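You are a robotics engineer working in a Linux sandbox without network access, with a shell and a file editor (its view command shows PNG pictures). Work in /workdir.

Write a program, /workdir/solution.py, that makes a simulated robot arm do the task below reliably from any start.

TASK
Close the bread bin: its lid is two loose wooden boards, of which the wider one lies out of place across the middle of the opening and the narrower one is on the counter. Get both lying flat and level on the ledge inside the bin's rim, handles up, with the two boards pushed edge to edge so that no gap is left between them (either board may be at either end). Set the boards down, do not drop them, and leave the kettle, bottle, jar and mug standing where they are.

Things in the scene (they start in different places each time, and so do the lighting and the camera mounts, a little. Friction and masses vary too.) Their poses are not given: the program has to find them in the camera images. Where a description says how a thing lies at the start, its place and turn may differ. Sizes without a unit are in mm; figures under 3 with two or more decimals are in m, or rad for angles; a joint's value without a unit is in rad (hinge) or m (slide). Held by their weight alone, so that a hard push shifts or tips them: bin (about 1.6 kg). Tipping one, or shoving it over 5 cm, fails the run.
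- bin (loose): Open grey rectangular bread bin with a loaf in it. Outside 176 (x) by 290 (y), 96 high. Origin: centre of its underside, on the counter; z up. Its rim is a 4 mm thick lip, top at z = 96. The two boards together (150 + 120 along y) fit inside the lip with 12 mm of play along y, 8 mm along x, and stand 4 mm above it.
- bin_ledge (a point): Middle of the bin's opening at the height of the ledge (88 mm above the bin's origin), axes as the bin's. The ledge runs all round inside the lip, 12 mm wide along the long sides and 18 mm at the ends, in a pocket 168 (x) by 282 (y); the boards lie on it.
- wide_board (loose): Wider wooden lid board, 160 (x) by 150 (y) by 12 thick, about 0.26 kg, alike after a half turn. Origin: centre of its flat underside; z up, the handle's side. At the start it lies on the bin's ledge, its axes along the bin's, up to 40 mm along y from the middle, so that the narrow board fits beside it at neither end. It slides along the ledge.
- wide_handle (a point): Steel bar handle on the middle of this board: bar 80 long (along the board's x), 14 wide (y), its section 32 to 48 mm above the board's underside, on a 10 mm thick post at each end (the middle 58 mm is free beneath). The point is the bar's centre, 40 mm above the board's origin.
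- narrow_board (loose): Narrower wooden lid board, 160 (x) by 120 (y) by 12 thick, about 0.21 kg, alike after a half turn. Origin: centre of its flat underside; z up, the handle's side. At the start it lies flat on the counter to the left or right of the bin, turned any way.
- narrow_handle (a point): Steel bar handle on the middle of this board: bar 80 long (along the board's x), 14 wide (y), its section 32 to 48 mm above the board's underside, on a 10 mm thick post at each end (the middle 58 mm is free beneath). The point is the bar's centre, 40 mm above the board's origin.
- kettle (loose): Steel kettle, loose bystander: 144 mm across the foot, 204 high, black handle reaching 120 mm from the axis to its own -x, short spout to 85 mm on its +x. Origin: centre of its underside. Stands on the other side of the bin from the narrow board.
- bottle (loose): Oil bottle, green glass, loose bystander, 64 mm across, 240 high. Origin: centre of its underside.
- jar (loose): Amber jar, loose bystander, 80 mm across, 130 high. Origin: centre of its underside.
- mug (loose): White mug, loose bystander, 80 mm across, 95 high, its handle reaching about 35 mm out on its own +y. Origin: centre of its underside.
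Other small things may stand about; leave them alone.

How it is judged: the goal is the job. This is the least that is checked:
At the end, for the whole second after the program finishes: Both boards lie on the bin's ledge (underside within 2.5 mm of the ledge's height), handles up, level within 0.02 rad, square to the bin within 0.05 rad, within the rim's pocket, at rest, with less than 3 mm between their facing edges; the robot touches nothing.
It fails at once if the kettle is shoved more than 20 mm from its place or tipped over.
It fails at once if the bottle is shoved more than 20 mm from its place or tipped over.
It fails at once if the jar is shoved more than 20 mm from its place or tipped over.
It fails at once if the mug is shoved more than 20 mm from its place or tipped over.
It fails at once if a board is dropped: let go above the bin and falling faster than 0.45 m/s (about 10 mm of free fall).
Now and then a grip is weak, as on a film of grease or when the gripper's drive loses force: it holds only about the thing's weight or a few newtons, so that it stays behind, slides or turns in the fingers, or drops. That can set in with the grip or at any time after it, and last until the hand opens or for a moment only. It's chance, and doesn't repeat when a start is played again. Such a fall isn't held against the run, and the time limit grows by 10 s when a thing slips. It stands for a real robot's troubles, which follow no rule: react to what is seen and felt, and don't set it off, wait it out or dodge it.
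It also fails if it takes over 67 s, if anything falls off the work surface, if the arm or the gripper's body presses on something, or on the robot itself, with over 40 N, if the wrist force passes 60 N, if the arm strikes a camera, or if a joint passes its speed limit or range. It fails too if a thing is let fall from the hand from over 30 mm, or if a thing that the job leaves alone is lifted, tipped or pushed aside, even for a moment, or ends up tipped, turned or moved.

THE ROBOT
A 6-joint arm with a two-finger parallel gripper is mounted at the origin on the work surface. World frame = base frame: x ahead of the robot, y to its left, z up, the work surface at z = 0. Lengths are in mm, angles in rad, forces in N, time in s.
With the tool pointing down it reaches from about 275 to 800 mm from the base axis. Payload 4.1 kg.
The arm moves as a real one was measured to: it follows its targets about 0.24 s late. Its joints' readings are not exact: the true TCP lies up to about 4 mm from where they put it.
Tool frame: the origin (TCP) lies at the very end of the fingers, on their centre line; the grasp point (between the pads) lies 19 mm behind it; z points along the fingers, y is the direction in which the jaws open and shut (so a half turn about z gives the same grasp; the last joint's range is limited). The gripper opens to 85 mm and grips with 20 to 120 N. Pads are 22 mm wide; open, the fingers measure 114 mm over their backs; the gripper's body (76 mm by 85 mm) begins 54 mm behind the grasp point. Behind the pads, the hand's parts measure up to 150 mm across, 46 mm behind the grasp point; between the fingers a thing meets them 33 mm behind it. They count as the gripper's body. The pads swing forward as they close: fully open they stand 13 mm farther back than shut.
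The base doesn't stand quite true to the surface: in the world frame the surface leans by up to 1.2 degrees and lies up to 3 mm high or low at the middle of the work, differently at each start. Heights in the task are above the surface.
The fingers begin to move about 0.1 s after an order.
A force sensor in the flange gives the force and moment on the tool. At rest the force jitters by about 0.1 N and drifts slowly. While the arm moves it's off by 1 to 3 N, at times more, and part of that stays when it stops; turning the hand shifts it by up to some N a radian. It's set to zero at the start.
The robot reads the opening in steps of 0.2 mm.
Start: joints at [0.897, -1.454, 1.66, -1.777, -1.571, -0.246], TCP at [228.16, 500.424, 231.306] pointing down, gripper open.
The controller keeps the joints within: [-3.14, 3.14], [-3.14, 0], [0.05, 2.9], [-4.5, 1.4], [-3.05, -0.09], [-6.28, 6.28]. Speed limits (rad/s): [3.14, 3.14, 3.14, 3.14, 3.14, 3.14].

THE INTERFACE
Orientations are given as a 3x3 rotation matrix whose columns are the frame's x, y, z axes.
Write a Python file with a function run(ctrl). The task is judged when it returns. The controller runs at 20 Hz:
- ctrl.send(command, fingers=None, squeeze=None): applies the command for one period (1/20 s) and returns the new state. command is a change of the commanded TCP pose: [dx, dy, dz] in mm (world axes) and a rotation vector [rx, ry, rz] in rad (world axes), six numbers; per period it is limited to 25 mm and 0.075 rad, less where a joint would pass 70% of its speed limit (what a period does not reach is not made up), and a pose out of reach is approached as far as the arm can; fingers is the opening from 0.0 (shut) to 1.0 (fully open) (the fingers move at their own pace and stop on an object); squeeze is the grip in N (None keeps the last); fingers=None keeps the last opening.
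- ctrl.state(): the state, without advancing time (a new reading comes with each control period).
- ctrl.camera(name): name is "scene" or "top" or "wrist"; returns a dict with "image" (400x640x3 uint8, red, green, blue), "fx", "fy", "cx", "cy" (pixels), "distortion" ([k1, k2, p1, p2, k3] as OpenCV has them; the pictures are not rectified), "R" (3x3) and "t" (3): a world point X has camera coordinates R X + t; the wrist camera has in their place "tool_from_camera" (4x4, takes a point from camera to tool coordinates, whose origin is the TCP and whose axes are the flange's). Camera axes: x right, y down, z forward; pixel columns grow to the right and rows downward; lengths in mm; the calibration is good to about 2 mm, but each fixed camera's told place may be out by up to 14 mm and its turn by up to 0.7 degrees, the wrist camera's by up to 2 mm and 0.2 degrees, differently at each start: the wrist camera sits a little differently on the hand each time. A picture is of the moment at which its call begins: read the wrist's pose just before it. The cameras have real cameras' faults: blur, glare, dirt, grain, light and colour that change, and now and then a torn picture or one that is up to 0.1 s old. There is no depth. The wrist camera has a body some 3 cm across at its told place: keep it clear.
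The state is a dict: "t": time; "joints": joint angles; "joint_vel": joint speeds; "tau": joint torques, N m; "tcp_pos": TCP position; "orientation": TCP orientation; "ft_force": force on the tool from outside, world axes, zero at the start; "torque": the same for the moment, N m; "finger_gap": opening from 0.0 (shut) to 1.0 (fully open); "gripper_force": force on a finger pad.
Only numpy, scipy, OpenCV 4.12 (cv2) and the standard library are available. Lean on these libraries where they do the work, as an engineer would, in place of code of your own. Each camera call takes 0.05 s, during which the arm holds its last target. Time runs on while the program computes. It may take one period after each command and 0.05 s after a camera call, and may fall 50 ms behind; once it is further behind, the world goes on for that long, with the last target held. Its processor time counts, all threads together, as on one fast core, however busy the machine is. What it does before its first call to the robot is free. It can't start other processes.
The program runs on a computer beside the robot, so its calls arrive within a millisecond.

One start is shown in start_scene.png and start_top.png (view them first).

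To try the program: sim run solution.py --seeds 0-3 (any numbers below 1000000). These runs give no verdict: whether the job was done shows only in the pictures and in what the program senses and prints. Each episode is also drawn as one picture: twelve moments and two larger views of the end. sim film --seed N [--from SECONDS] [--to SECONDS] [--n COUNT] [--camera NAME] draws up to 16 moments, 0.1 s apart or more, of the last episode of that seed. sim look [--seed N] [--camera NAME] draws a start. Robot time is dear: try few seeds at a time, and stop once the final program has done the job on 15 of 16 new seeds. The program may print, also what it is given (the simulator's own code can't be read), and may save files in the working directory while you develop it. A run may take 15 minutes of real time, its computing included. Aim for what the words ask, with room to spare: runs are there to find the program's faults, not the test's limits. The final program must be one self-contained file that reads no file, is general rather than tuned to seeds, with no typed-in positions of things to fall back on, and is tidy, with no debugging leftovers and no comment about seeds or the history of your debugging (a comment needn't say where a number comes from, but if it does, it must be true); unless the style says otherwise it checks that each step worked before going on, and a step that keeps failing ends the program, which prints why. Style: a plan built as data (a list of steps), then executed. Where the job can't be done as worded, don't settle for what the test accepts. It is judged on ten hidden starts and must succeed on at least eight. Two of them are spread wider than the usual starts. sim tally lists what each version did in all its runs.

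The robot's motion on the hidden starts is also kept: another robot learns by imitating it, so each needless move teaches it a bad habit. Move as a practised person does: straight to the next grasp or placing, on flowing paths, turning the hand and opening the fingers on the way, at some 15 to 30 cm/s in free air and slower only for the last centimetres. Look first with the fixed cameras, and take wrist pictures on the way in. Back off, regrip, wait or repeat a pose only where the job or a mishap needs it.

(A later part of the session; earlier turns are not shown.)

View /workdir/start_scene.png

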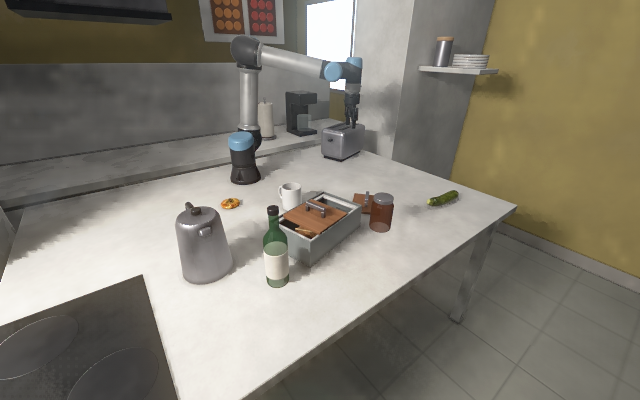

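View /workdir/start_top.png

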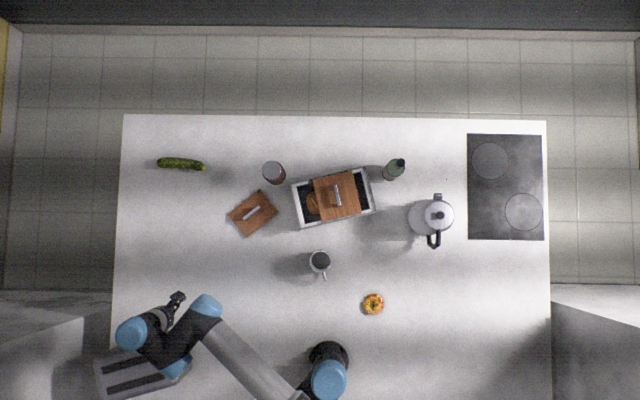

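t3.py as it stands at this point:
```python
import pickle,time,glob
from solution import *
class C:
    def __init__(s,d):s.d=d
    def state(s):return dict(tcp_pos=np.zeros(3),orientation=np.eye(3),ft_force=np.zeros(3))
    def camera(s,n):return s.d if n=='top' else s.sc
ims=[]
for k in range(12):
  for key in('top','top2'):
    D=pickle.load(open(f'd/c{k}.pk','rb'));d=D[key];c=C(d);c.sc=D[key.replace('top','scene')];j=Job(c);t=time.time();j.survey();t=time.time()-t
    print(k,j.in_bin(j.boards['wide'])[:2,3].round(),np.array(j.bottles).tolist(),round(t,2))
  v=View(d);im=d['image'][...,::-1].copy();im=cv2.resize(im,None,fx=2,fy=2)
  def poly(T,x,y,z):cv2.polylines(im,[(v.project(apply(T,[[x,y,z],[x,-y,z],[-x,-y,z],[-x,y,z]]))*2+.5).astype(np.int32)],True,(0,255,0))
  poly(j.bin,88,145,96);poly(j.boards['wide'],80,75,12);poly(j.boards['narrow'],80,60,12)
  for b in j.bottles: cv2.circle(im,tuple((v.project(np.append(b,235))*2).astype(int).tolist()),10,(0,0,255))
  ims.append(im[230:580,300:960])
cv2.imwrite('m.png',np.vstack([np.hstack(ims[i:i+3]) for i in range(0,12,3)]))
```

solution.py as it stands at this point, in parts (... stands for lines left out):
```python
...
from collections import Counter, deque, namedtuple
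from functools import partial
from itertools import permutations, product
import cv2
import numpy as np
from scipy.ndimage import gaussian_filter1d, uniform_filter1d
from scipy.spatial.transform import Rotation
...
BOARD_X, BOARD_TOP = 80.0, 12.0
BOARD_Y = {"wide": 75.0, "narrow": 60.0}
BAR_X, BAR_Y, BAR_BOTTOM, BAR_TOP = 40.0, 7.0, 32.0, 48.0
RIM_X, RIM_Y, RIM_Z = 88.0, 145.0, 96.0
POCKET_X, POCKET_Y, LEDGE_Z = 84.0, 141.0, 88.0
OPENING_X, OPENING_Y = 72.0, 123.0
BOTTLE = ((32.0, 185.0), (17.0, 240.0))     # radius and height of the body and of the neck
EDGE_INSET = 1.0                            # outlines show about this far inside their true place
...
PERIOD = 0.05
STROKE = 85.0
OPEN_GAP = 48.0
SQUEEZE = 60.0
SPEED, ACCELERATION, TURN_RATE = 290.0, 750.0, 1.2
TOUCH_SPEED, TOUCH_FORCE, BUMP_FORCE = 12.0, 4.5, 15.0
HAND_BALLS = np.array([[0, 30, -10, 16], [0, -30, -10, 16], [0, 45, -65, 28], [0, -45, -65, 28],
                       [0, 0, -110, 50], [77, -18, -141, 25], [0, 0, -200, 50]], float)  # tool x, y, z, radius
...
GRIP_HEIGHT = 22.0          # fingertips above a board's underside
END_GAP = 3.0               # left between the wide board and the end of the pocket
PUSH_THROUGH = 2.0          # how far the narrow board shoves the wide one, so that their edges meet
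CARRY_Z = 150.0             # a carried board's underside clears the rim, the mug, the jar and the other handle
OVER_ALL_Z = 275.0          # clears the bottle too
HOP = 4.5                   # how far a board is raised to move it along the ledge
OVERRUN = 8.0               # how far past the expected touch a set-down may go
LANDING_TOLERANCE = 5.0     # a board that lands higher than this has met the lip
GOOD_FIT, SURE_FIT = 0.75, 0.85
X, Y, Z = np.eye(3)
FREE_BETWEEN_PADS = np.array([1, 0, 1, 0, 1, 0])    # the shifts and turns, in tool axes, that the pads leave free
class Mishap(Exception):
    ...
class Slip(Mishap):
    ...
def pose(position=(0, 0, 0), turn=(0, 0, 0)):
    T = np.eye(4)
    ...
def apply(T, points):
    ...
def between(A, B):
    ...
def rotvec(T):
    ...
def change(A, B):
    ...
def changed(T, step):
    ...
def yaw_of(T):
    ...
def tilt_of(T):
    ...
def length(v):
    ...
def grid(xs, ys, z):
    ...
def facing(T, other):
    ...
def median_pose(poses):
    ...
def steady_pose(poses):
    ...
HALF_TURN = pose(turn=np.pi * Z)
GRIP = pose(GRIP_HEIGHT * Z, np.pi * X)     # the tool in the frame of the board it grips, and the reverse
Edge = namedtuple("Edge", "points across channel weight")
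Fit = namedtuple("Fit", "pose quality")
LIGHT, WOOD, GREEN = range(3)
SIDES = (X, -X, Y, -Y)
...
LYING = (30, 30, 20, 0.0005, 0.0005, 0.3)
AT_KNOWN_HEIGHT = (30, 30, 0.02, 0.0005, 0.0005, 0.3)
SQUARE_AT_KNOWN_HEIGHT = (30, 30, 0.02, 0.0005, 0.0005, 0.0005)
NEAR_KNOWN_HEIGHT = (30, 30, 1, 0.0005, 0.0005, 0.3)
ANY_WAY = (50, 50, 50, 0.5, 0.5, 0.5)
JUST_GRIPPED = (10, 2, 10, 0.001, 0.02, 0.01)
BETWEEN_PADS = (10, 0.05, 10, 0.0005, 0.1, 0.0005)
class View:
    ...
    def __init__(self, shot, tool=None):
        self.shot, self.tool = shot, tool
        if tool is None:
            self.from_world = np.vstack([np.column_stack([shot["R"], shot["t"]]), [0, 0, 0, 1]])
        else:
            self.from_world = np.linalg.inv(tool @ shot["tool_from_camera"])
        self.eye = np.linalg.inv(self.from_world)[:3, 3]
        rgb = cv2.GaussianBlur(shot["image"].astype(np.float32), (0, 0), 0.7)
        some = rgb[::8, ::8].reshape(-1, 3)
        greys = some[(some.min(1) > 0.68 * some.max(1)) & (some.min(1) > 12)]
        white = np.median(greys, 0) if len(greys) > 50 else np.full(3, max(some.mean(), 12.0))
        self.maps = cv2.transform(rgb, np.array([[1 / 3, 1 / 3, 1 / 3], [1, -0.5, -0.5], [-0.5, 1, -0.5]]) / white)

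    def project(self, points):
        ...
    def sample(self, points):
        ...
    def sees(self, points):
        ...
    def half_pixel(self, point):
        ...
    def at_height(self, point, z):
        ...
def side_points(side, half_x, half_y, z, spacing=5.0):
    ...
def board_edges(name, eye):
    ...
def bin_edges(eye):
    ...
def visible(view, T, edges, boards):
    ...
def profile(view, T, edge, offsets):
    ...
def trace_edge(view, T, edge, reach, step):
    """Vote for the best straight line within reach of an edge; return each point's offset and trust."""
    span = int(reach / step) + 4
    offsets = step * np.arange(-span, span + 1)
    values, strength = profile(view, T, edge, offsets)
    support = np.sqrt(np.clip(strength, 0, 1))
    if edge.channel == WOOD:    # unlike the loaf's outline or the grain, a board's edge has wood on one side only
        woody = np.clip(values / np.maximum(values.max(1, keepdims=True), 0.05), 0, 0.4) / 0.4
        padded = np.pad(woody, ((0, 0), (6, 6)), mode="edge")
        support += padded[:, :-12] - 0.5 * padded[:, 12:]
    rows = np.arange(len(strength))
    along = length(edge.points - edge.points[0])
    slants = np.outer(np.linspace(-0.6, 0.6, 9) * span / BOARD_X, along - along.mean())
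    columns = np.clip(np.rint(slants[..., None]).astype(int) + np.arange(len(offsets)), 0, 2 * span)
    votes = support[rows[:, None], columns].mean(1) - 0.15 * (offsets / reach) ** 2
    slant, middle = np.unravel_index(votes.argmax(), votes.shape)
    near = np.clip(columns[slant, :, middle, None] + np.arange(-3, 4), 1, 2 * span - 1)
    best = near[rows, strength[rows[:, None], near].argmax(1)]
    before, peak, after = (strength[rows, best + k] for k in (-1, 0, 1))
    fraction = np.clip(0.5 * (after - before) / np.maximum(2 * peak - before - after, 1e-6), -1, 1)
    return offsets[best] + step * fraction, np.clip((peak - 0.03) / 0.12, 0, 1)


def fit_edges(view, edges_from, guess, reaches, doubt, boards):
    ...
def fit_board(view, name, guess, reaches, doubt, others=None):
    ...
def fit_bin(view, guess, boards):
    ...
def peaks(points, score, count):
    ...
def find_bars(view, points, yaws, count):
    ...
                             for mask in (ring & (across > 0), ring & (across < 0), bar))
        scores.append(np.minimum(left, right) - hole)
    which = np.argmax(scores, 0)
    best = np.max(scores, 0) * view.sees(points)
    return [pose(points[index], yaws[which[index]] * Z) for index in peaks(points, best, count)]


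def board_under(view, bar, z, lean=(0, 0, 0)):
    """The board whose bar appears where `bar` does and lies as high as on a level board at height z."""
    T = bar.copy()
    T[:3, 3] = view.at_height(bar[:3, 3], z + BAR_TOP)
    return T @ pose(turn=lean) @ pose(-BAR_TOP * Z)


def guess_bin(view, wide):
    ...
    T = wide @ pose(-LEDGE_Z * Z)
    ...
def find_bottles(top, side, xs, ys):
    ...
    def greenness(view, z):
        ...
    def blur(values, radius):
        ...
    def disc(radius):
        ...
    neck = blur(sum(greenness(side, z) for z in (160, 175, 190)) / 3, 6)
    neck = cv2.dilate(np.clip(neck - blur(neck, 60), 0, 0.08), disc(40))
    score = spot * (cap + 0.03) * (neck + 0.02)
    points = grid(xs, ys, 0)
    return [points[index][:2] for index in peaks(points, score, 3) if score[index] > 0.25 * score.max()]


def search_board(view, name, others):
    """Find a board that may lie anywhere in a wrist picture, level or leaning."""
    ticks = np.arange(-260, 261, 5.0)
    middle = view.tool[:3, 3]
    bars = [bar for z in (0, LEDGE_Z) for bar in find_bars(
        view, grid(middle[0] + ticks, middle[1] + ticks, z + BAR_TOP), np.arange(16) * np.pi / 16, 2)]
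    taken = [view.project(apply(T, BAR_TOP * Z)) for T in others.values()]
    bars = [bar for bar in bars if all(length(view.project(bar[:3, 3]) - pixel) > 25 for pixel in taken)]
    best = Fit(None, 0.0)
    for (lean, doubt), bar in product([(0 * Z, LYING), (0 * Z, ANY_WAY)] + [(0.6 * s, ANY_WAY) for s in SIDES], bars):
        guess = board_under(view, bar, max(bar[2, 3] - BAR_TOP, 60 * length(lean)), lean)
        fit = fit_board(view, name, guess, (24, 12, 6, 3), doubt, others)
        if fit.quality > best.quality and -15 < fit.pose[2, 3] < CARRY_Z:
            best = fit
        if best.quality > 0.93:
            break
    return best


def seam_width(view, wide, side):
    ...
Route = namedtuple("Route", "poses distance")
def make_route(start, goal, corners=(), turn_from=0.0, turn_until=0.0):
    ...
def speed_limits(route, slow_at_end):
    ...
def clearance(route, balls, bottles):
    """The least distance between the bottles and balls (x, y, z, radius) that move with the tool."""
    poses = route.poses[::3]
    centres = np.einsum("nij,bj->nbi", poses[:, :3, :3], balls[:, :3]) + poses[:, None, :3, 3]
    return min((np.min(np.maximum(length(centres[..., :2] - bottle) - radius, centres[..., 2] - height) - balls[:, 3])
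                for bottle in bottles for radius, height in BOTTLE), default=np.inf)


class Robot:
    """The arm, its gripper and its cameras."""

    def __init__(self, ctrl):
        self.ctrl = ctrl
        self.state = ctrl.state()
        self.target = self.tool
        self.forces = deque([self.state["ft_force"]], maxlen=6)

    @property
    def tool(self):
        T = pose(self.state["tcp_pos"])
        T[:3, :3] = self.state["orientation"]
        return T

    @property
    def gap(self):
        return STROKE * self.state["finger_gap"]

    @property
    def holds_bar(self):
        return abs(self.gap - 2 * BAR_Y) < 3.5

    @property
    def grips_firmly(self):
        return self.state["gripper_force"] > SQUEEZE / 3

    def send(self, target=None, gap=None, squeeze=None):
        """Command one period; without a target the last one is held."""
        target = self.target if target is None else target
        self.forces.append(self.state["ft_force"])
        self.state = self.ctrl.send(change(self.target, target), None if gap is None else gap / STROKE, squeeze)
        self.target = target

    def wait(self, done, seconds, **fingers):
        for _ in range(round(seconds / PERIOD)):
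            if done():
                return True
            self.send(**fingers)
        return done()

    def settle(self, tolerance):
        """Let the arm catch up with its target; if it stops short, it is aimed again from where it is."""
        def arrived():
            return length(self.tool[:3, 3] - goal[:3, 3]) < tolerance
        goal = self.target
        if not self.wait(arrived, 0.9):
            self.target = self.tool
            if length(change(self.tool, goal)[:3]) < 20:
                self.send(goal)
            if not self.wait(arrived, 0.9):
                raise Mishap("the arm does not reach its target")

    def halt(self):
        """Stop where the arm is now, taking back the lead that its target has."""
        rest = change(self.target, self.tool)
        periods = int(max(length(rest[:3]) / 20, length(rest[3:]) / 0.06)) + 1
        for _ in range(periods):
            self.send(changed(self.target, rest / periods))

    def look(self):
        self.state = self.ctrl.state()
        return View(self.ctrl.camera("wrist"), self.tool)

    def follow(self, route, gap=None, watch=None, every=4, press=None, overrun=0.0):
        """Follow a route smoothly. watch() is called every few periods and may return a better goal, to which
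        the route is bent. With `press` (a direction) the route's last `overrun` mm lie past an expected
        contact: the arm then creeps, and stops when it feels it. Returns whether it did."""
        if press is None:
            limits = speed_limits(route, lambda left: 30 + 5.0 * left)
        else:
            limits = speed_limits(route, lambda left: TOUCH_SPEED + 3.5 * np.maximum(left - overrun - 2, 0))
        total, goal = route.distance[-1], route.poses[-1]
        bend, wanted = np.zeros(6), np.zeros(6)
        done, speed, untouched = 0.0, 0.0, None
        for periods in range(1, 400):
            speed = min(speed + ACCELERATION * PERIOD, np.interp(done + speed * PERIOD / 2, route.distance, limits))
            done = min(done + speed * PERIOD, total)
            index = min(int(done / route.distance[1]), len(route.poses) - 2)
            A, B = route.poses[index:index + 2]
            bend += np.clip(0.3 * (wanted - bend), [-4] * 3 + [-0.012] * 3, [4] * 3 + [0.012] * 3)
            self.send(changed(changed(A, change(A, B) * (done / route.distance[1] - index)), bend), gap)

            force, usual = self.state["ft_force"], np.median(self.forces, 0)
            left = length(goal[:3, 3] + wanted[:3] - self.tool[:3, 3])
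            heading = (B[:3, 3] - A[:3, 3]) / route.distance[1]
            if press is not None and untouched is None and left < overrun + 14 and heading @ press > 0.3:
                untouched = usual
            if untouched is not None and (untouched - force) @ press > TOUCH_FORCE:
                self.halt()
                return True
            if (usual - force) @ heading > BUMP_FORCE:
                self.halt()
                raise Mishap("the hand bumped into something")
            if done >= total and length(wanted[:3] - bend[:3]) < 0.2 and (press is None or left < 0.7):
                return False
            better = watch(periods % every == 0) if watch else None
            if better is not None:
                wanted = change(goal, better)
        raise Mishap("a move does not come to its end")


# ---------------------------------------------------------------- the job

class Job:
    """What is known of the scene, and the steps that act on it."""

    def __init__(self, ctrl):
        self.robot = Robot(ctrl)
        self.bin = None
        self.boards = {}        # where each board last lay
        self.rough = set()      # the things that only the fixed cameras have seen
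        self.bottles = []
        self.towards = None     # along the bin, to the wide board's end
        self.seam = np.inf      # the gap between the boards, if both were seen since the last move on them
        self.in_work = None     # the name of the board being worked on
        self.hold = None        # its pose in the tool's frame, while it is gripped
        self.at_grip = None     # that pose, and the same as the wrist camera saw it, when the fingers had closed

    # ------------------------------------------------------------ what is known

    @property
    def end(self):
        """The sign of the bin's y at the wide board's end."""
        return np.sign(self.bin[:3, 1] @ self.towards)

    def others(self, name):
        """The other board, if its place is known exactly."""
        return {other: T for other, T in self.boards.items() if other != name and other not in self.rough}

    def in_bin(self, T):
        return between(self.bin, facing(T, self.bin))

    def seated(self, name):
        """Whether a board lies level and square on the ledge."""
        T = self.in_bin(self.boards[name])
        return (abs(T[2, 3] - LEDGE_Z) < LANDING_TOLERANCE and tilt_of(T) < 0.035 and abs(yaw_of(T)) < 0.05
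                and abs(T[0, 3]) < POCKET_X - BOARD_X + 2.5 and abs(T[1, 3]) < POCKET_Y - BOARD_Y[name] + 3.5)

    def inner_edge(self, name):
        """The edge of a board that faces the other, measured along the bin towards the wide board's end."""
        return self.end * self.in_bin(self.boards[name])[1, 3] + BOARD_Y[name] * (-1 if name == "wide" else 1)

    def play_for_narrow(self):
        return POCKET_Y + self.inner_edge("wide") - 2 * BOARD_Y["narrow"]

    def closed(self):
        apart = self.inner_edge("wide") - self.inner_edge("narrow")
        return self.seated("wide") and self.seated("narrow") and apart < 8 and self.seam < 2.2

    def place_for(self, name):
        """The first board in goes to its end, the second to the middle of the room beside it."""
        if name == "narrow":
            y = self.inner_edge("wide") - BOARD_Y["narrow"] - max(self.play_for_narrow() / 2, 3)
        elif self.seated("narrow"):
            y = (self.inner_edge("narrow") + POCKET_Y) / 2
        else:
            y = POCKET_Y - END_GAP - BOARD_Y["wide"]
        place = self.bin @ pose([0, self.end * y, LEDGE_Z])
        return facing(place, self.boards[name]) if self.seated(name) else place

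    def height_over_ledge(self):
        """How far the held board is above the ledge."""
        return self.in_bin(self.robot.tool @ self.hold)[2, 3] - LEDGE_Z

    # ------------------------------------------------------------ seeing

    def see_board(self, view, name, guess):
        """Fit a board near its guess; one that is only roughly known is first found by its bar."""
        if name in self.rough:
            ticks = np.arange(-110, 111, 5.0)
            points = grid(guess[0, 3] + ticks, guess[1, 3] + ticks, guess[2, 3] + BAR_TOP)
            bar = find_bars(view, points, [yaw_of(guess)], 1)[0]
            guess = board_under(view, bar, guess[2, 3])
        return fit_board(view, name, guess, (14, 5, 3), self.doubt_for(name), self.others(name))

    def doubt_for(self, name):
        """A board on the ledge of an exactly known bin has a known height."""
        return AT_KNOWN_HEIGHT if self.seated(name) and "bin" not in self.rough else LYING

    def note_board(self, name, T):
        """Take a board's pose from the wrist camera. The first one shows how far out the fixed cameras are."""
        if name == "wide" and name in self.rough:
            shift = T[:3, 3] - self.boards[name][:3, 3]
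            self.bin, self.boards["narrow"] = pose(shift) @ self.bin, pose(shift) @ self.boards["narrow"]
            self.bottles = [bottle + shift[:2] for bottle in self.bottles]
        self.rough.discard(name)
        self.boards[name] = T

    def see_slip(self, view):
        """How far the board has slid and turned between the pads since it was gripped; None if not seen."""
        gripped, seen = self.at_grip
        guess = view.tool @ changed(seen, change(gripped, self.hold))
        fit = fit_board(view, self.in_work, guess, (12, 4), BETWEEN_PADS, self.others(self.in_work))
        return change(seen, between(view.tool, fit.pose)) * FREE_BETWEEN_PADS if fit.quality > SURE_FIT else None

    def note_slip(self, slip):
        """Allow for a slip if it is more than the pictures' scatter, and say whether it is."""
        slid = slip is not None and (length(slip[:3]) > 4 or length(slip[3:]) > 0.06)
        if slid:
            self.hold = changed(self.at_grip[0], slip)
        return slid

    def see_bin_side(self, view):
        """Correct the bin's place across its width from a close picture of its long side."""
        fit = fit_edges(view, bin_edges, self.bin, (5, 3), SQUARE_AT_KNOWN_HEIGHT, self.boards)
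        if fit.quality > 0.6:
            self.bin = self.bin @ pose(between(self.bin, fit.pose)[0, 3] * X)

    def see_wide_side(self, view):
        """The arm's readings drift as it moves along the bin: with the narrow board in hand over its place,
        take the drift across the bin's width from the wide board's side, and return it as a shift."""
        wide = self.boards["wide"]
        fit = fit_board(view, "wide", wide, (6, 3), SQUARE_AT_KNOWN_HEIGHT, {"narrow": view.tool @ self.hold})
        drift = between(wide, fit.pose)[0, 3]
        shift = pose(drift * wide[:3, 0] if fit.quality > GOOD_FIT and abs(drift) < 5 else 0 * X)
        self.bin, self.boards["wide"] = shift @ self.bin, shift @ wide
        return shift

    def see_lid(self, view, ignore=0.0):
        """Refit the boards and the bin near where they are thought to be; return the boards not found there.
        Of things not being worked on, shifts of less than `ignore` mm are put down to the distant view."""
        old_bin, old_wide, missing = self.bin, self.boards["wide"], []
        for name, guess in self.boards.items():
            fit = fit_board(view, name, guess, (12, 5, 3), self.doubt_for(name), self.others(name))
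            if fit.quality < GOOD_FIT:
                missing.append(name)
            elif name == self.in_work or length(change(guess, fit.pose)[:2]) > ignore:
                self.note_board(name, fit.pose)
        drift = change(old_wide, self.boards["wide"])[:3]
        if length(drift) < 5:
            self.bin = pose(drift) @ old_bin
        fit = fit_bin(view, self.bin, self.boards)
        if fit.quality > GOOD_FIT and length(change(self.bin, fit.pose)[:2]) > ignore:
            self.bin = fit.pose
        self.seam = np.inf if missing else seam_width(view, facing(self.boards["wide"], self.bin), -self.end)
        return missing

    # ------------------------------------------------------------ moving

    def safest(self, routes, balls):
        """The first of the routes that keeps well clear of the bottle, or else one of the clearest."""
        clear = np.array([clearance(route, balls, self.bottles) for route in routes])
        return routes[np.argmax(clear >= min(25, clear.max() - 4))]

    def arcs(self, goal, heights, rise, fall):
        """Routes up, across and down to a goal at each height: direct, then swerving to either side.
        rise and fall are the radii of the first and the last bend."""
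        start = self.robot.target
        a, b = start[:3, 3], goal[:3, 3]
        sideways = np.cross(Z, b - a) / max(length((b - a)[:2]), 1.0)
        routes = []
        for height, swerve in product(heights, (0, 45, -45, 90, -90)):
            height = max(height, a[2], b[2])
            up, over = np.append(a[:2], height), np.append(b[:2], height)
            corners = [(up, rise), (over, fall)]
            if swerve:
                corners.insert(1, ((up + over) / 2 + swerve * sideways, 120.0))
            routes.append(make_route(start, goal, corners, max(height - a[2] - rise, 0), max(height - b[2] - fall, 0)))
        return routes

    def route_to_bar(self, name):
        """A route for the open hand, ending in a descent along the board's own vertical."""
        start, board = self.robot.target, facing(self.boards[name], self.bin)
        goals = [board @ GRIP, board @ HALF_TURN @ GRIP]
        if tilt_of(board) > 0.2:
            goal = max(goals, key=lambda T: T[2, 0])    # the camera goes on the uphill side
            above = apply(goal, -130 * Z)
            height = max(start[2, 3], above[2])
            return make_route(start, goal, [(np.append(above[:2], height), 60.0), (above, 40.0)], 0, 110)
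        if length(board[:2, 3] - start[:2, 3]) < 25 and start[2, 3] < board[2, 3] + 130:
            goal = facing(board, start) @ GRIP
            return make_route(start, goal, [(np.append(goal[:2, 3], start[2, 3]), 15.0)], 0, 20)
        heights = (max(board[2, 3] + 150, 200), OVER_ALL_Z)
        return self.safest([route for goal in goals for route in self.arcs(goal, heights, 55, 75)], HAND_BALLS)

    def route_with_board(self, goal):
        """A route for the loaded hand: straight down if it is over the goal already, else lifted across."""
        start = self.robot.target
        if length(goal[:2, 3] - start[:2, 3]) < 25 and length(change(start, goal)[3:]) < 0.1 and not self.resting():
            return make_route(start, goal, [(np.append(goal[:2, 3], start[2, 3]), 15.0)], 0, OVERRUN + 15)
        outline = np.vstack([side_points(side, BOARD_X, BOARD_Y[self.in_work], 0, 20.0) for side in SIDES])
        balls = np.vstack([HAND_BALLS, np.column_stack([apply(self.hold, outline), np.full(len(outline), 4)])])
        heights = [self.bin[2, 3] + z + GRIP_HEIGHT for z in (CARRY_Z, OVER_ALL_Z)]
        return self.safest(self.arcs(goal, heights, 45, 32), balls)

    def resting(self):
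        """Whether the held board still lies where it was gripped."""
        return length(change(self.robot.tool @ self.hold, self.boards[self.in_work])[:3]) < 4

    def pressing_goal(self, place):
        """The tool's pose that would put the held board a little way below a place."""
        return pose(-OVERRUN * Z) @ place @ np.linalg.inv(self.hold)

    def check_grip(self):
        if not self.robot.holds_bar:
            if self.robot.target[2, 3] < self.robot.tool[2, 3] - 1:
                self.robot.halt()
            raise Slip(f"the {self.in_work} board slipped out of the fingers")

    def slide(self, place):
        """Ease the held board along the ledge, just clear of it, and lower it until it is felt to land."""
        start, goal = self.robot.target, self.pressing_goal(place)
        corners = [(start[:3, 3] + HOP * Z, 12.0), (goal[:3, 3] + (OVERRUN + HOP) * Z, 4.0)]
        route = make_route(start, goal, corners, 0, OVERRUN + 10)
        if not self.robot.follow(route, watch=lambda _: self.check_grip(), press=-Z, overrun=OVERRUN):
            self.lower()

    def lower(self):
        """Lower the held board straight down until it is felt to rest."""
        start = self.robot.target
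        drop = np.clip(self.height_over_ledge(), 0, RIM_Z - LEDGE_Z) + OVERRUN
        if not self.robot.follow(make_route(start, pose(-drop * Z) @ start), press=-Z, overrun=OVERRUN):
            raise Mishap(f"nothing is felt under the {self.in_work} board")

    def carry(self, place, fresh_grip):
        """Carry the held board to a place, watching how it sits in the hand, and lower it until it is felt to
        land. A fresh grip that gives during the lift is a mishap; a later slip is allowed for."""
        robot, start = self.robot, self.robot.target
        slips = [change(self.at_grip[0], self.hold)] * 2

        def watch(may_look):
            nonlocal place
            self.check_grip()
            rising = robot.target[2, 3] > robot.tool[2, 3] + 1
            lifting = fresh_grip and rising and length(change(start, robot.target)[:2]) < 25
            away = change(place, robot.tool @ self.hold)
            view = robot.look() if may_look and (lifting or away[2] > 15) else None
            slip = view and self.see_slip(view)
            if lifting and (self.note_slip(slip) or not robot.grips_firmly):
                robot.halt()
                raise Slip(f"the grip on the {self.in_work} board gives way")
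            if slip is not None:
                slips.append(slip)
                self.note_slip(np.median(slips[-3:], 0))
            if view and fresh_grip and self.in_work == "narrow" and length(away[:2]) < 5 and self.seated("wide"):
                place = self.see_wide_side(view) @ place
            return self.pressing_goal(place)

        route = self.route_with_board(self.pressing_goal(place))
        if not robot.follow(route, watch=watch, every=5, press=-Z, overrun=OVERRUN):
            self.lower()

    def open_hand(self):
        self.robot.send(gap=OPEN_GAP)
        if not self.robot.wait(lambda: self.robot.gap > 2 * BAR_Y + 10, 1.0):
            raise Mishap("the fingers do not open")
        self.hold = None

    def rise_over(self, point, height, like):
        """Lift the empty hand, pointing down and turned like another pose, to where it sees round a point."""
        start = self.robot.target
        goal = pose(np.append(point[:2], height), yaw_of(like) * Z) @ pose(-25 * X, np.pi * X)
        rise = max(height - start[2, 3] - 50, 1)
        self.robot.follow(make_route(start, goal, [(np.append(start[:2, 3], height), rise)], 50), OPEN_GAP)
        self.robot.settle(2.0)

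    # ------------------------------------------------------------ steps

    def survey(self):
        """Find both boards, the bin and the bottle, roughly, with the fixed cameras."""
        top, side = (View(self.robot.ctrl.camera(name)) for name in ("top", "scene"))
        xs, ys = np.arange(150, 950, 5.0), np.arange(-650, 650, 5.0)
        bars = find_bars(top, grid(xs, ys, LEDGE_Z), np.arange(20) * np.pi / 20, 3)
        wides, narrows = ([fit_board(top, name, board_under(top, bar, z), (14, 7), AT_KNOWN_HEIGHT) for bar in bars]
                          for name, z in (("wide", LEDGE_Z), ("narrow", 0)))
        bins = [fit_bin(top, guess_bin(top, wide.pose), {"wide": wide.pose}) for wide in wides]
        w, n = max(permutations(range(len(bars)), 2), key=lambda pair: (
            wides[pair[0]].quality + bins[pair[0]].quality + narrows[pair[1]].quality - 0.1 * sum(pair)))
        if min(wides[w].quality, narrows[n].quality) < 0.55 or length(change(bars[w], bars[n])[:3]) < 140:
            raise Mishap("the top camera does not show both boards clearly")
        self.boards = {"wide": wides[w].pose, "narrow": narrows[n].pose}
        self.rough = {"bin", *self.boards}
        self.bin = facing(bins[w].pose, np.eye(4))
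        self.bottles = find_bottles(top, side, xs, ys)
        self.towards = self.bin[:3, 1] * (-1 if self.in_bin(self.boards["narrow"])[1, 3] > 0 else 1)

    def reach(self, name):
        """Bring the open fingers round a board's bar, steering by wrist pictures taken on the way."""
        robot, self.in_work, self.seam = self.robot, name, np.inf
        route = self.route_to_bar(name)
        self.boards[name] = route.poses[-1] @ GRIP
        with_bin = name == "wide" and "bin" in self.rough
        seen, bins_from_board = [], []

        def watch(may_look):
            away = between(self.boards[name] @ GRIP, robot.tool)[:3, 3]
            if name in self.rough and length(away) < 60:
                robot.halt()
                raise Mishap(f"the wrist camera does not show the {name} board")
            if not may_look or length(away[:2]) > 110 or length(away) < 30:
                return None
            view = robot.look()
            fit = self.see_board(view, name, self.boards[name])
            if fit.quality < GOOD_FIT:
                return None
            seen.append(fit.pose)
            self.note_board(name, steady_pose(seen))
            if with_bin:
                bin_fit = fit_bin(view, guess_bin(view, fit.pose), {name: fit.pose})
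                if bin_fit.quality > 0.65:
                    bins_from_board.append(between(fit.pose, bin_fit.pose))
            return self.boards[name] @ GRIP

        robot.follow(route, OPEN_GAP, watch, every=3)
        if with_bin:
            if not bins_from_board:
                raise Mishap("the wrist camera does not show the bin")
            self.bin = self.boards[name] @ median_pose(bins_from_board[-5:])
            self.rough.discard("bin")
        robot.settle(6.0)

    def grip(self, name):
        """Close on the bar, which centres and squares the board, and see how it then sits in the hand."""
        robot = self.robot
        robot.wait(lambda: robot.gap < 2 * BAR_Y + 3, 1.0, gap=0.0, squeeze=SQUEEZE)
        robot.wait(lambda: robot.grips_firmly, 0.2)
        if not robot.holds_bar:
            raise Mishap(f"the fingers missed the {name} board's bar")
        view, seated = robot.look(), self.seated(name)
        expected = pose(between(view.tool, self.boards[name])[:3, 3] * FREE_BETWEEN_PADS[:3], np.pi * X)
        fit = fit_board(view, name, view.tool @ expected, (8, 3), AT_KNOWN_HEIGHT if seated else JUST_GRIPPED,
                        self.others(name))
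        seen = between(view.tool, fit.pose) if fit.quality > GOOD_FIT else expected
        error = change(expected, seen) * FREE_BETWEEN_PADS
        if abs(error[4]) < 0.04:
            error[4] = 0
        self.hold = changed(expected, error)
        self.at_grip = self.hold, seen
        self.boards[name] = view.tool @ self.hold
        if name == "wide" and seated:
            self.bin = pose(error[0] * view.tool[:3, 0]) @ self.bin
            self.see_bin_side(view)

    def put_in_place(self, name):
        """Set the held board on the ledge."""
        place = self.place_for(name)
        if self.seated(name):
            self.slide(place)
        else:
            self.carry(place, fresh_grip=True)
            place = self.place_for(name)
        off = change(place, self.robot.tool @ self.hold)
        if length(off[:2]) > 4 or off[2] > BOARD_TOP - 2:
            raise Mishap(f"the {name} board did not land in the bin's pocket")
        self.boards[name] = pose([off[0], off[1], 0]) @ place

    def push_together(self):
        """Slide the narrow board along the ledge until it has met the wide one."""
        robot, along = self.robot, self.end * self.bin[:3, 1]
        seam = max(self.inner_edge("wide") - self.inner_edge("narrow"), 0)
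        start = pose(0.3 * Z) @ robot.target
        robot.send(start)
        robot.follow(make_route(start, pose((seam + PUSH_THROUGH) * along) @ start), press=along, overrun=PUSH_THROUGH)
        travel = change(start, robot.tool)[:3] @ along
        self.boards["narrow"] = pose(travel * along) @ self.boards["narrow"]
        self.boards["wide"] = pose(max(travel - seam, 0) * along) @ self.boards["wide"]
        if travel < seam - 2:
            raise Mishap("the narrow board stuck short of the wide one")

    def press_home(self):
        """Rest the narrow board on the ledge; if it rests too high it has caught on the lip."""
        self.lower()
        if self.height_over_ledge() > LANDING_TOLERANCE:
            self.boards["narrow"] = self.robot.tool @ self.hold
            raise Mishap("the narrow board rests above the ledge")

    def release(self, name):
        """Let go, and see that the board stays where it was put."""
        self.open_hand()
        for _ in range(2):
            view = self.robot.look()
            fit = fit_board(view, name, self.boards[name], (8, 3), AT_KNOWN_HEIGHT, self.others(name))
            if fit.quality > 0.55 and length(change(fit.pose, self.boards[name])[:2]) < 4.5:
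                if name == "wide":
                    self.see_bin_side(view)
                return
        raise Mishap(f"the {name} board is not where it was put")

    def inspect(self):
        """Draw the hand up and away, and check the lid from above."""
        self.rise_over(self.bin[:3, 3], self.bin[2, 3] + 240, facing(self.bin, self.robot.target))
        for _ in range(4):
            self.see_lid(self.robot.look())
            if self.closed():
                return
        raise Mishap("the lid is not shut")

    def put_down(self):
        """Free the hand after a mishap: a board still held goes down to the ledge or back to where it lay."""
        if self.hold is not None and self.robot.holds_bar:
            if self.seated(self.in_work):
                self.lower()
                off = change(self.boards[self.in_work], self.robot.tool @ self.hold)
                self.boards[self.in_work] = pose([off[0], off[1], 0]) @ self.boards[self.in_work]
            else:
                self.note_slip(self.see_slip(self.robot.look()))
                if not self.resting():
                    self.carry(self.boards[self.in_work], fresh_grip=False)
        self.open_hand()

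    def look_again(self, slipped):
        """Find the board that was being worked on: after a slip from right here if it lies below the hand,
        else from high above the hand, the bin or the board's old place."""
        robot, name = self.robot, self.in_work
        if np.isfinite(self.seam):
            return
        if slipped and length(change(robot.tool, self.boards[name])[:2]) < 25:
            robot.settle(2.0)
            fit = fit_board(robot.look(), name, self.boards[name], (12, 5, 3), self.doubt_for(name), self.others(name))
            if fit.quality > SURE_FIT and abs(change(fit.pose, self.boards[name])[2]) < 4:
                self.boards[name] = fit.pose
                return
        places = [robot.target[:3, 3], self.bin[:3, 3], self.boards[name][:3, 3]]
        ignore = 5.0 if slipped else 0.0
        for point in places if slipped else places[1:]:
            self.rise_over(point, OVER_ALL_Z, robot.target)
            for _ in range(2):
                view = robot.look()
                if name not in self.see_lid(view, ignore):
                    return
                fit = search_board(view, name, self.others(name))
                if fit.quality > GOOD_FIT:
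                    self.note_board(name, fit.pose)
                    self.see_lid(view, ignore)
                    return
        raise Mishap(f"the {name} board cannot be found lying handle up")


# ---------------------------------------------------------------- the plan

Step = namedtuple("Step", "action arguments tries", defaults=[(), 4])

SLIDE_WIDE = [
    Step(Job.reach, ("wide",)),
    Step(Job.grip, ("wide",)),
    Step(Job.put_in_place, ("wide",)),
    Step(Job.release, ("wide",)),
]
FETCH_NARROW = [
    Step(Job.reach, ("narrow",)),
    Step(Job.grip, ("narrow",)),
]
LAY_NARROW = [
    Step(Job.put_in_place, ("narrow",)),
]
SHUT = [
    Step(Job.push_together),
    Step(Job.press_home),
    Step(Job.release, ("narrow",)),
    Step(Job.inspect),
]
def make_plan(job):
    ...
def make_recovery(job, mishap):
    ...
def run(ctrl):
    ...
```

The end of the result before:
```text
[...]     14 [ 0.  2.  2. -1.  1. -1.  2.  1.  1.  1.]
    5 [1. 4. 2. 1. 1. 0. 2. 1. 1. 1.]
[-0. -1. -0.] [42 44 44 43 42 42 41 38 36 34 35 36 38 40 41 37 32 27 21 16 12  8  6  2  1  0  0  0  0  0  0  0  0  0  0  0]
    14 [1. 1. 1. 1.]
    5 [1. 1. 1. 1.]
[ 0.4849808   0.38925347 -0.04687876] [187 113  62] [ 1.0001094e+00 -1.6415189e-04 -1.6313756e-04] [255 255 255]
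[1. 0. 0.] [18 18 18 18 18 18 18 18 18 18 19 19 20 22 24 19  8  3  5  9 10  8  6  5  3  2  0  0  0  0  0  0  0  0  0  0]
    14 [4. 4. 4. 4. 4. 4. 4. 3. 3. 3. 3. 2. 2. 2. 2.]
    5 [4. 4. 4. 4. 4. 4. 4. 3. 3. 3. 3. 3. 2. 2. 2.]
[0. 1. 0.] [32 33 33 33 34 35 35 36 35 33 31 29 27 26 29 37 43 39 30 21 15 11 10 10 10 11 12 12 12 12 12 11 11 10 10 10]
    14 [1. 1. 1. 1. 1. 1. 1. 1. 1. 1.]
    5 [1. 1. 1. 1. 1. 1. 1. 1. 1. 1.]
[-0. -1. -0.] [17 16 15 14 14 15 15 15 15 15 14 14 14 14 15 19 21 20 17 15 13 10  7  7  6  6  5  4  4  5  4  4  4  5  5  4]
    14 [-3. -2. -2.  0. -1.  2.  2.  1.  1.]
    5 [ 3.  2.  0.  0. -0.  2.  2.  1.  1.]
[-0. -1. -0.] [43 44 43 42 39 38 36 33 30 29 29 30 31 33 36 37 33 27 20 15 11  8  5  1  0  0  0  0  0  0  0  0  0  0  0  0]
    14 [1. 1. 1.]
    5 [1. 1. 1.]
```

```bash
cd /workdir; cat > t9.py <<'E'
import pickle,glob,sys,re
src=open('solution.py').read()
def tool(s):
    import numpy as np
    T=np.eye(4);T[:3,:3]=s['orientation'];T[:3,3]=s['tcp_pos'];return T
runs=[]
for fn in sorted(glob.glob('[LG]/*.pk')):
    L=pickle.load(open(fn,'rb'));R=[(L['pics'][i],T) for i,name,T,q in L['fits'] if name=='wide' and L['pics'][i][0]=='wrist' and L['pics'][i][1]['t']<4.7 and L['pics'][i][1]['tcp_pos'][2]<228]
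    runs.append((fn,R))
for k in range(6):
    d=pickle.load(open(f'd/w{k}.pk','rb'));runs.append((f'w{k}',[(('wrist',*d['pics'][i]),None) for i in(0,2,3,4,5)],d['w']))
V={'base':[],
 'lin':[("np.sqrt(np.clip(strength, 0, 1))","np.maximum(strength, 0) / (strength.max(1, keepdims=True).clip(0) + 0.1)")],
 'lin2':[("np.sqrt(np.clip(strength, 0, 1))","1.5*np.maximum(strength, 0) / (strength.max(1, keepdims=True).clip(0) + 0.1)"),("0, 0.4) / 0.4","0, 0.6) / 0.6")],
 'lin3':[("np.sqrt(np.clip(strength, 0, 1))","np.maximum(strength, 0) / (strength.max(1, keepdims=True).clip(0) + 0.1)"),("0, 0.4) / 0.4","0.15, 0.65) / 0.5"),("(6, 6)","(8, 8)"),(":-12]",":-16]"),("12:]","16:]")],
}
V['lin3rb']=V['lin3']+[("[1, -0.5, -0.5]","[0.75, 0, -0.75]")]
V['lin2rb']=V['lin2']+[("[1, -0.5, -0.5]","[0.75, 0, -0.75]")]
import numpy as np
for name,reps in V.items():
    s=src
    for a,b in reps:assert a in s,a;s=s.replace(a,b)
    g={};exec(s,g);rng=np.random.default_rng(0);E=[];Q=[];info=''
    for r in runs:
        out=[]
        T0=r[1][-1][1] if len(r)==2 else g['pose']([*r[2][0][:2],88],r[2][1]*g['Z'])
        for (n,st,sh),T in r[1]:
            v=g['View'](sh,tool(st))
            if len(r)==3 and not out:
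                p=r[2][0];bar=g['find_bars'](v,g['grid'](p[0]+np.arange(-100,101,5.),p[1]+np.arange(-100,101,5.),136),[r[2][1]],1)[0];T0=g['fit_board'](v,'wide',g['board_under'](v,bar,88),(14,5,3),g['LYING']).pose
            for _ in range(2):
                F=g['fit_board'](v,'wide',g['pose'](rng.normal(0,3,3)+[T0[0,3],T0[1,3],88],(g['yaw_of'](T0))*g['Z']),(14,5,3),g['LYING']);out.append([*F.pose[:3,3],g['yaw_of'](F.pose)*100]);Q.append(F.quality)
        out=np.array(out);m=np.median(out,0);E.extend(abs(out-m))
        if '2172858' in r[0]:info=str(out[::2].round(1).tolist())
    E=np.array(E);print(name,'mean',E.mean(0).round(2),'p95',np.percentile(E,95,0).round(1),'q',np.mean(Q).round(3),info)
E
OMP_NUM_THREADS=1 python t9.py
```

```text
base mean [0.69 0.37 0.62 0.22] p95 [1.5 1.6 1.5 0.7] q 0.941 [[706.0, 24.1, 96.9, -26.3], [706.4, 23.0, 96.8, -24.6], [707.0, 22.8, 95.7, -25.3], [703.6, 23.7, 93.2, -26.4]]
lin mean [0.7  0.38 0.69 0.2 ] p95 [1.5 1.8 1.6 0.7] q 0.942 [[706.0, 24.1, 96.9, -26.3], [706.2, 23.1, 96.5, -24.8], [703.9, 24.1, 95.3, -26.4], [703.6, 23.8, 93.0, -26.4]]
lin2 mean [0.68 0.35 0.63 0.19] p95 [1.5 1.6 1.7 0.7] q 0.944 [[705.7, 24.2, 96.8, -26.8], [704.5, 24.1, 95.8, -26.6], [704.0, 24.2, 95.0, -26.4], [703.6, 23.8, 93.0, -26.4]]
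lin3 mean [0.68 0.38 0.73 0.19] p95 [1.4 1.8 1.8 0.7] q 0.944 [[705.7, 24.2, 96.8, -26.7], [704.5, 24.1, 96.1, -26.7], [705.5, 29.6, 75.6, -26.4], [703.6, 23.8, 93.0, -26.4]]
lin3rb mean [0.67 0.32 0.53 0.18] p95 [1.5 1.6 1.6 0.6] q 0.941 [[705.6, 24.2, 96.3, -26.8], [704.4, 24.1, 95.4, -26.6], [703.9, 24.2, 94.6, -26.4], [703.5, 23.6, 93.3, -26.4]]
lin2rb mean [0.67 0.32 0.51 0.18] p95 [1.5 1.6 1.5 0.6] q 0.941 [[705.6, 24.2, 96.3, -26.8], [704.4, 24.1, 95.4, -26.6], [703.9, 24.2, 94.6, -26.4], [703.5, 23.6, 93.3, -26.4]]
```

```bash
cd /workdir; python - <<'E'
s=open('solution.py').read()
def rep(a,b):
    global s
    assert s.count(a)==1,(s.count(a),a)
    s=s.replace(a,b)
def cut(a,b,new):
    global s
    i=s.index(a);j=s.index(b,i);s=s[:i]+new+s[j:]
rep("np.sqrt(np.clip(strength, 0, 1))","1.5 * strength.clip(0) / (strength.max(1, keepdims=True).clip(0) + 0.1)")
rep("0, 0.4) / 0.4","0, 0.6) / 0.6")
rep("[1, -0.5, -0.5]","[0.75, 0, -0.75]")
rep('''def search_board(''','''def shows_handle_up(view, name, T):
    """Whether the picture has wood all over a board's face, and steel where its bar should be."""
    xs = np.linspace(-1, 1, 12)
    face = apply(T, grid(xs * (BOARD_X - 8), np.array([-1, -0.7, 0.7, 1]) * (BOARD_Y[name] - 8), BOARD_TOP))
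    bar = apply(T, grid(xs * (BAR_X - 8), np.zeros(1), BAR_TOP))
    if min(view.sees(face).mean(), view.sees(bar).mean()) < 0.6:
        return False
    on_face, on_bar = ((wood / (light + 0.05))[view.sees(points)]
                       for points in (face, bar) for light, wood, _ in [view.sample(points)])
    level = np.median(on_face)
    return level > 0.1 and np.mean(on_face > 0.4 * level) > 0.9 and np.mean(on_bar < 0.5 * level) > 0.75


def search_board(''')
rep("and -15 < fit.pose[2, 3] < CARRY_Z:","and -15 < fit.pose[2, 3] < CARRY_Z and shows_handle_up(view, name, fit.pose):")
cut('    def see_lid(self','    # ------------------------------------------------------------ moving','''    def see_lid(self, view, ignore=0.0):
        """Refit the boards and the bin near where they are thought to be; return the boards not found there.
        The bin and the wide board stay as known from close by unless one has shifted by over `ignore` mm."""
        old_bin, old_wide, missing = self.bin, self.boards["wide"], []
        for name, guess in self.boards.items():
            fit = fit_board(view, name, guess, (12, 5, 3), self.doubt_for(name), self.others(name))
            if fit.quality > GOOD_FIT and shows_handle_up(view, name, fit.pose):
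                self.note_board(name, fit.pose)
            else:
                missing.append(name)
        drift = change(old_wide, self.boards["wide"])[:3]
        if length(drift) < 8:
            self.bin = pose(drift) @ old_bin
        fit = fit_bin(view, self.bin, self.boards)
        if fit.quality > GOOD_FIT:
            self.bin = fit.pose
        self.seam = np.inf if missing else seam_width(view, facing(self.boards["wide"], self.bin), -self.end)
        if max(length(drift), length(change(old_bin, self.bin)[:3])) < ignore:
            self.bin, self.boards["wide"] = old_bin, old_wide
        return missing

''')
rep("ignore = 5.0 if slipped else 0.0",'ignore = 4.5 if slipped and name == "narrow" else 0.0')
open('solution.py','w').write(s)
E
cat > t10.py <<'E'
import pickle,time,glob
from solution import *
def tool(s):
    T=np.eye(4);T[:3,:3]=s['orientation'];T[:3,3]=s['tcp_pos'];return T
for k in('2168812','2169446','2170255','2171915','2172858','2169693','2171876','2172263'):
    L=pickle.load(open(f'L/{k}.pk','rb'));W=[f[2] for f in L['fits'] if f[1]=='wide' and L['pics'][f[0]][1]['t']<7][-1]
    for i in [i for i,p in enumerate(L['pics']) if p[0]=='wrist' and p[1]['tcp_pos'][2]>270 and p[1]['t']>11][:4]:
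        n,s,sh=L['pics'][i];v=View(sh,tool(s));t=time.time();F=search_board(v,'narrow',{'wide':W})
        print(k,i,None if F.pose is None else(F.pose[:3,3].round(),round(tilt_of(F.pose),2)),round(F.quality,2),round(time.time()-t,2))
for fn in sorted(glob.glob('[LG]/*.pk')):
    L=pickle.load(open(fn,'rb'));n,s,sh=L['pics'][-1];v=View(sh,tool(s));B=L['boards'];W=facing(B['wide'],L['bin'])
    print(fn,[(bool(shows_handle_up(v,n,B[n])),round(fit_board(v,n,B[n],(12,5,3),AT_KNOWN_HEIGHT,{o:B[o] for o in B if o!=n}).quality,2)) for n in B],round(seam_width(v,W,np.sign(between(W,B['narrow'])[1,3])),1))
E
OMP_NUM_THREADS=1 python t10.py; python t3.py | cut -c1-60 | awk 'NR%2'
```

```text
2168812 23 (array([535., 142.,  95.]), np.float64(0.0)) 0.99 0.15
2168812 24 (array([536., 142.,  95.]), np.float64(0.0)) 0.99 0.15
2168812 25 (array([536., 142.,  96.]), np.float64(0.0)) 0.99 0.17
2169446 21 (array([602.,  32.,  98.]), np.float64(0.0)) 0.89 0.5
2169446 22 (array([601.,  28.,  98.]), np.float64(0.05)) 0.9 0.54
2169446 23 (array([600.,  29.,  97.]), np.float64(0.0)) 0.95 0.15
2169446 28 (array([600.,  30.,  97.]), np.float64(0.0)) 0.96 0.15
2170255 20 (array([561., 228.,   1.]), np.float64(0.0)) 0.99 0.15
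2170255 21 (array([561., 228.,   2.]), np.float64(0.0)) 0.99 0.16
2170255 22 (array([561., 228.,   2.]), np.float64(0.0)) 0.99 0.15
2170255 23 (array([561., 228.,   3.]), np.float64(0.0)) 0.99 0.17
2171915 20 (array([500., 235.,  -2.]), np.float64(0.0)) 0.99 0.12
2171915 21 (array([501., 235.,  -2.]), np.float64(0.0)) 0.99 0.11
2171915 22 (array([500., 236.,  -3.]), np.float64(0.0)) 0.99 0.11
2171915 23 (array([501., 236.,  -2.]), np.float64(0.0)) 1.0 0.1
2172858 24 (array([717.,  71.,  93.]), np.float64(0.0)) 1.0 0.1
2172858 25 (array([717.,  71.,  96.]), np.float64(0.0)) 0.99 0.11
2172858 26 (array([717.,  70.,  93.]), np.float64(0.0)) 1.0 0.11
2169693 20 (array([697., 294.,  60.]), np.float64(0.91)) 0.29 0.46
2169693 21 None 0.0 0.57
2169693 22 (array([723., 316.,  -7.]), np.float64(0.41)) 0.34 0.4
2169693 23 None 0.0 0.41
2171876 21 None 0.0 0.19
2171876 22 None 0.0 0.24
2171876 23 None 0.0 0.2
2171876 24 None 0.0 0.22
2172263 21 None 0.0 0.24
2172263 22 None 0.0 0.24
2172263 23 None 0.0 0.26
2172263 24 None 0.0 0.23
G/2166293.pk [(True, 1.0), (True, 0.98)] 3.3
G/2166620.pk [(True, 0.99), (False, 0.97)] 4.2
L/2167624.pk [(True, 0.98), (True, 1.0)] 0.0
L/2167633.pk [(True, 0.99), (True, 0.99)] 0.0
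L/2167686.pk [(True, 0.98), (True, 0.99)] 0.0
L/2167791.pk [(True, 0.99), (True, 0.99)] 0.0
L/2167938.pk [(True, 0.99), (True, 0.94)] 0.0
L/2167975.pk [(True, 0.98), (True, 0.98)] 0.0
L/2168812.pk [(True, 0.99), (True, 0.98)] 0.0
L/2169446.pk [(True, 0.98), (True, 0.99)] 0.0
L/2169693.pk [(False, 0.0), (False, 0.09)] inf
L/2170255.pk [(True, 0.98), (True, 1.0)] 0.0
L/2171876.pk [(False, 0.0), (False, 0.06)] inf
L/2171915.pk [(True, 1.0), (True, 0.98)] 0.9
L/2172263.pk [(False, 1.0), (False, 1.0)] 0.0
L/2172858.pk [(True, 0.98), (True, 1.0)] 0.0
0 [ 2. 33.] [[700.0, -205.0]] 0.37
1 [-0. -7.] [[790.0, 155.0]] 0.28
2 [-2. -6.] [[750.0, 245.0]] 0.26
3 [ 1. 19.] [[730.0, -255.0]] 0.25
4 [  1. -10.] [[780.0, 195.0]] 0.26
5 [-0. 31.] [[690.0, -265.0]] 0.27
6 [ -1. -10.] [[695.0, -200.0]] 0.35
7 [ 2. -8.] [[715.0, -265.0]] 0.32
8 [ 1. 12.] [[765.0, -285.0]] 0.27
9 [ 1. 33.] [[770.0, 245.0]] 0.26
10 [-1. 35.] [[710.0, 225.0]] 0.26
11 [ -0. -30.] [[775.0, -255.0]] 0.4
```

```bash
cd /workdir; python - <<'E'
s=open('solution.py').read()
def rep(a,b):
    global s
    assert s.count(a)==1,(s.count(a),a)
    s=s.replace(a,b)
def cut(a,b,new):
    global s
    i=s.index(a);j=s.index(b,i);s=s[:i]+new+s[j:]
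cut("    xs = np.linspace(-1, 1, 12)","\n\ndef search_board",'''    def woodiness(points):
        light, wood, _ = view.sample(points)
        return wood / (light + 0.05)

    xs = np.linspace(-1, 1, 12)
    face = apply(T, grid(xs * (BOARD_X - 8), np.array([-1, -0.7, 0.7, 1]) * (BOARD_Y[name] - 8), BOARD_TOP))
    bar = apply(T, grid(xs * (BAR_X - 8), np.array([-4.0, 0.0, 4.0]), BAR_TOP))
    if min(view.sees(face).mean(), view.sees(bar).mean()) < 0.6:
        return False
    on_face, on_bar = woodiness(face)[view.sees(face)], woodiness(bar).min(1)
    level = np.median(on_face)
    return level > 0.1 and np.mean(on_face > 0.4 * level) > 0.85 and np.mean(on_bar < 0.6 * level) > 0.7
''')
rep("if fit.quality > GOOD_FIT and shows_handle_up(view, name, fit.pose):","if fit.quality > GOOD_FIT and (self.seated(name) or shows_handle_up(view, name, fit.pose)):")
open('solution.py','w').write(s)
E
OMP_NUM_THREADS=1 python t10.py | grep -E '^(2169693|2171876|2172263|G)'
cat > inj_low.py <<'E'

_I={'n':0};CARRY_Z=104.;SPEED=150.
def inject(s,cmd,f):
    global CARRY_Z,SPEED
    j=LOG.get('job')
    if j and j.in_work=='narrow' and j.hold is not None and LOG['cur'][0]=='put_in_place' and _I['n']<3:
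        p=j.in_bin(j.robot.tool@j.hold)[:3,3]
        if _I['n'] or (p[2]>90 and abs(p[1])<float(open('dropy').read())):
            if not _I['n']:print('DROP at',p.round())
            _I['n']+=1;CARRY_Z=150.;SPEED=290.;return 0.4
    return f
E
cat solution.py wrap.py inj_low.py > dev.py; echo 192 > dropy; sim run dev.py --seeds 20-21
```

```text
2169693 20 (array([697., 294.,  60.]), np.float64(0.91)) 0.29 0.49
2169693 21 (array([688., 267.,  99.]), np.float64(0.82)) 0.14 0.39
2169693 22 (array([723., 316.,  -7.]), np.float64(0.41)) 0.34 0.29
2169693 23 None 0.0 0.32
2171876 21 None 0.0 0.22
2171876 22 None 0.0 0.31
2171876 23 None 0.0 0.3
2171876 24 None 0.0 0.32
2172263 21 None 0.0 0.34
2172263 22 None 0.0 0.29
2172263 23 None 0.0 0.35
2172263 24 None 0.0 0.26
G/2166293.pk [(True, 1.0), (True, 0.98)] 3.3
G/2166620.pk [(True, 0.99), (False, 0.97)] 4.2
seed 20: ran (38.12 s, 1.27 s of it while the program computed)
  peaks (forces smoothed over 0.04 s; joint_speed as a share of its limit): {'wrist_N': 52.45, 'joint_speed': 0.43}
  printed:
    7.67 put_in_place('wide',) w[0.4, 62.9, 88.0] y0.000 t0.000 n[-22.9, -385.6, -2.6] y0.484 t0.000 LAND -1.2 hold [-0.7  0.  22.5]
    DROP at [ -10. -191.  104.]
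    16.27 put_in_place('narrow',) w[-0.7, 62.9, 88.0] y0.000 t0.000 n[-28.2, -381.6, 3.4] y0.496 t0.000 LAND 16.2 hold [ 0.   0.  21.8]
    16.3 s, put_in_place: the narrow board slipped out of the fingers
    21.81 look_again(True,) w[6.3, 69.6, 88.0] y-0.001 t0.000 n[2.4, -156.3, 52.4] y-0.006 t1.160
    27.07 put_in_place('wide',) w[0.4, 63.0, 88.0] y-0.000 t0.000 n[2.4, -156.3, 52.4] y-0.006 t1.160 LAND 4.4 hold [-0.7  0.  23.3]
    27.3 s, release: the wide board is not where it was put
    28.92 look_again(False,) w[-4.0, 77.4, 52.6] y0.032 t0.394 n[-4.5, -143.6, 52.4] y0.003 t1.160
    34.47 put_in_place('wide',) w[0.7, 75.5, 62.1] y-0.005 t0.339 n[-4.5, -143.6, 52.4] y0.003 t1.160 LAND -6.3 hold [ 0.2  0.  18.2]
    34.5 s, put_in_place: the grip on the wide board gives way
    36.2 s, put_down: the hand bumped into something
    36.4 s, put_down: the hand bumped into something
    36.7 s, put_down: the hand bumped into something
    36.8 s, put_down: the hand bumped into something
    Giving up: put_down has failed 4 times.
    log 2175425
seed 21: ran (27.99 s, 0.34 s of it while the program computed)
  peaks (forces smoothed over 0.04 s; joint_speed as a share of its limit): {'wrist_N': 11.41, 'joint_speed': 0.25}
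  printed:
    7.95 put_in_place('wide',) w[0.3, 62.9, 88.0] y-0.000 t0.000 n[-15.1, -411.8, 2.3] y-1.376 t0.000 LAND -0.3 hold [-0.9  0.  22.4]
    DROP at [  -6. -192.  103.]
    16.70 put_in_place('narrow',) w[-0.1, 62.9, 88.0] y-0.000 t0.000 n[-17.0, -409.9, 5.6] y-1.357 t0.000 LAND 15.0 hold [-0.4  0.  22.9]
    16.7 s, put_in_place: the narrow board slipped out of the fingers
    18.05 look_again(True,) w[-0.1, 62.9, 88.0] y-0.000 t0.000 n[-19.8, -238.1, 4.1] y0.223 t0.000
    23.84 put_in_place('narrow',) w[-0.1, 62.9, 88.0] y-0.000 t0.000 n[0.4, -76.6, 88.0] y-0.000 t0.000 LAND 0.5 hold [-0.9  0.  21.9]
    24.94 press_home() w[-0.1, 64.3, 88.0] y-0.000 t0.000 n[0.4, -70.7, 88.0] y-0.000 t0.000 LAND 0.5 hold [-0.9  0.  21.9]
    26.64 inspect() w[-0.3, 64.1, 88.0] y-0.001 t0.000 n[1.3, -71.4, 88.0] y-0.001 t0.000 seam 0.0
    The lid is shut.
    log 2175166
seed 20 drawn, picture: /workdir/pics/film_51_20.png
seed 21 drawn, picture: /workdir/pics/film_51_21.png
2 run
```

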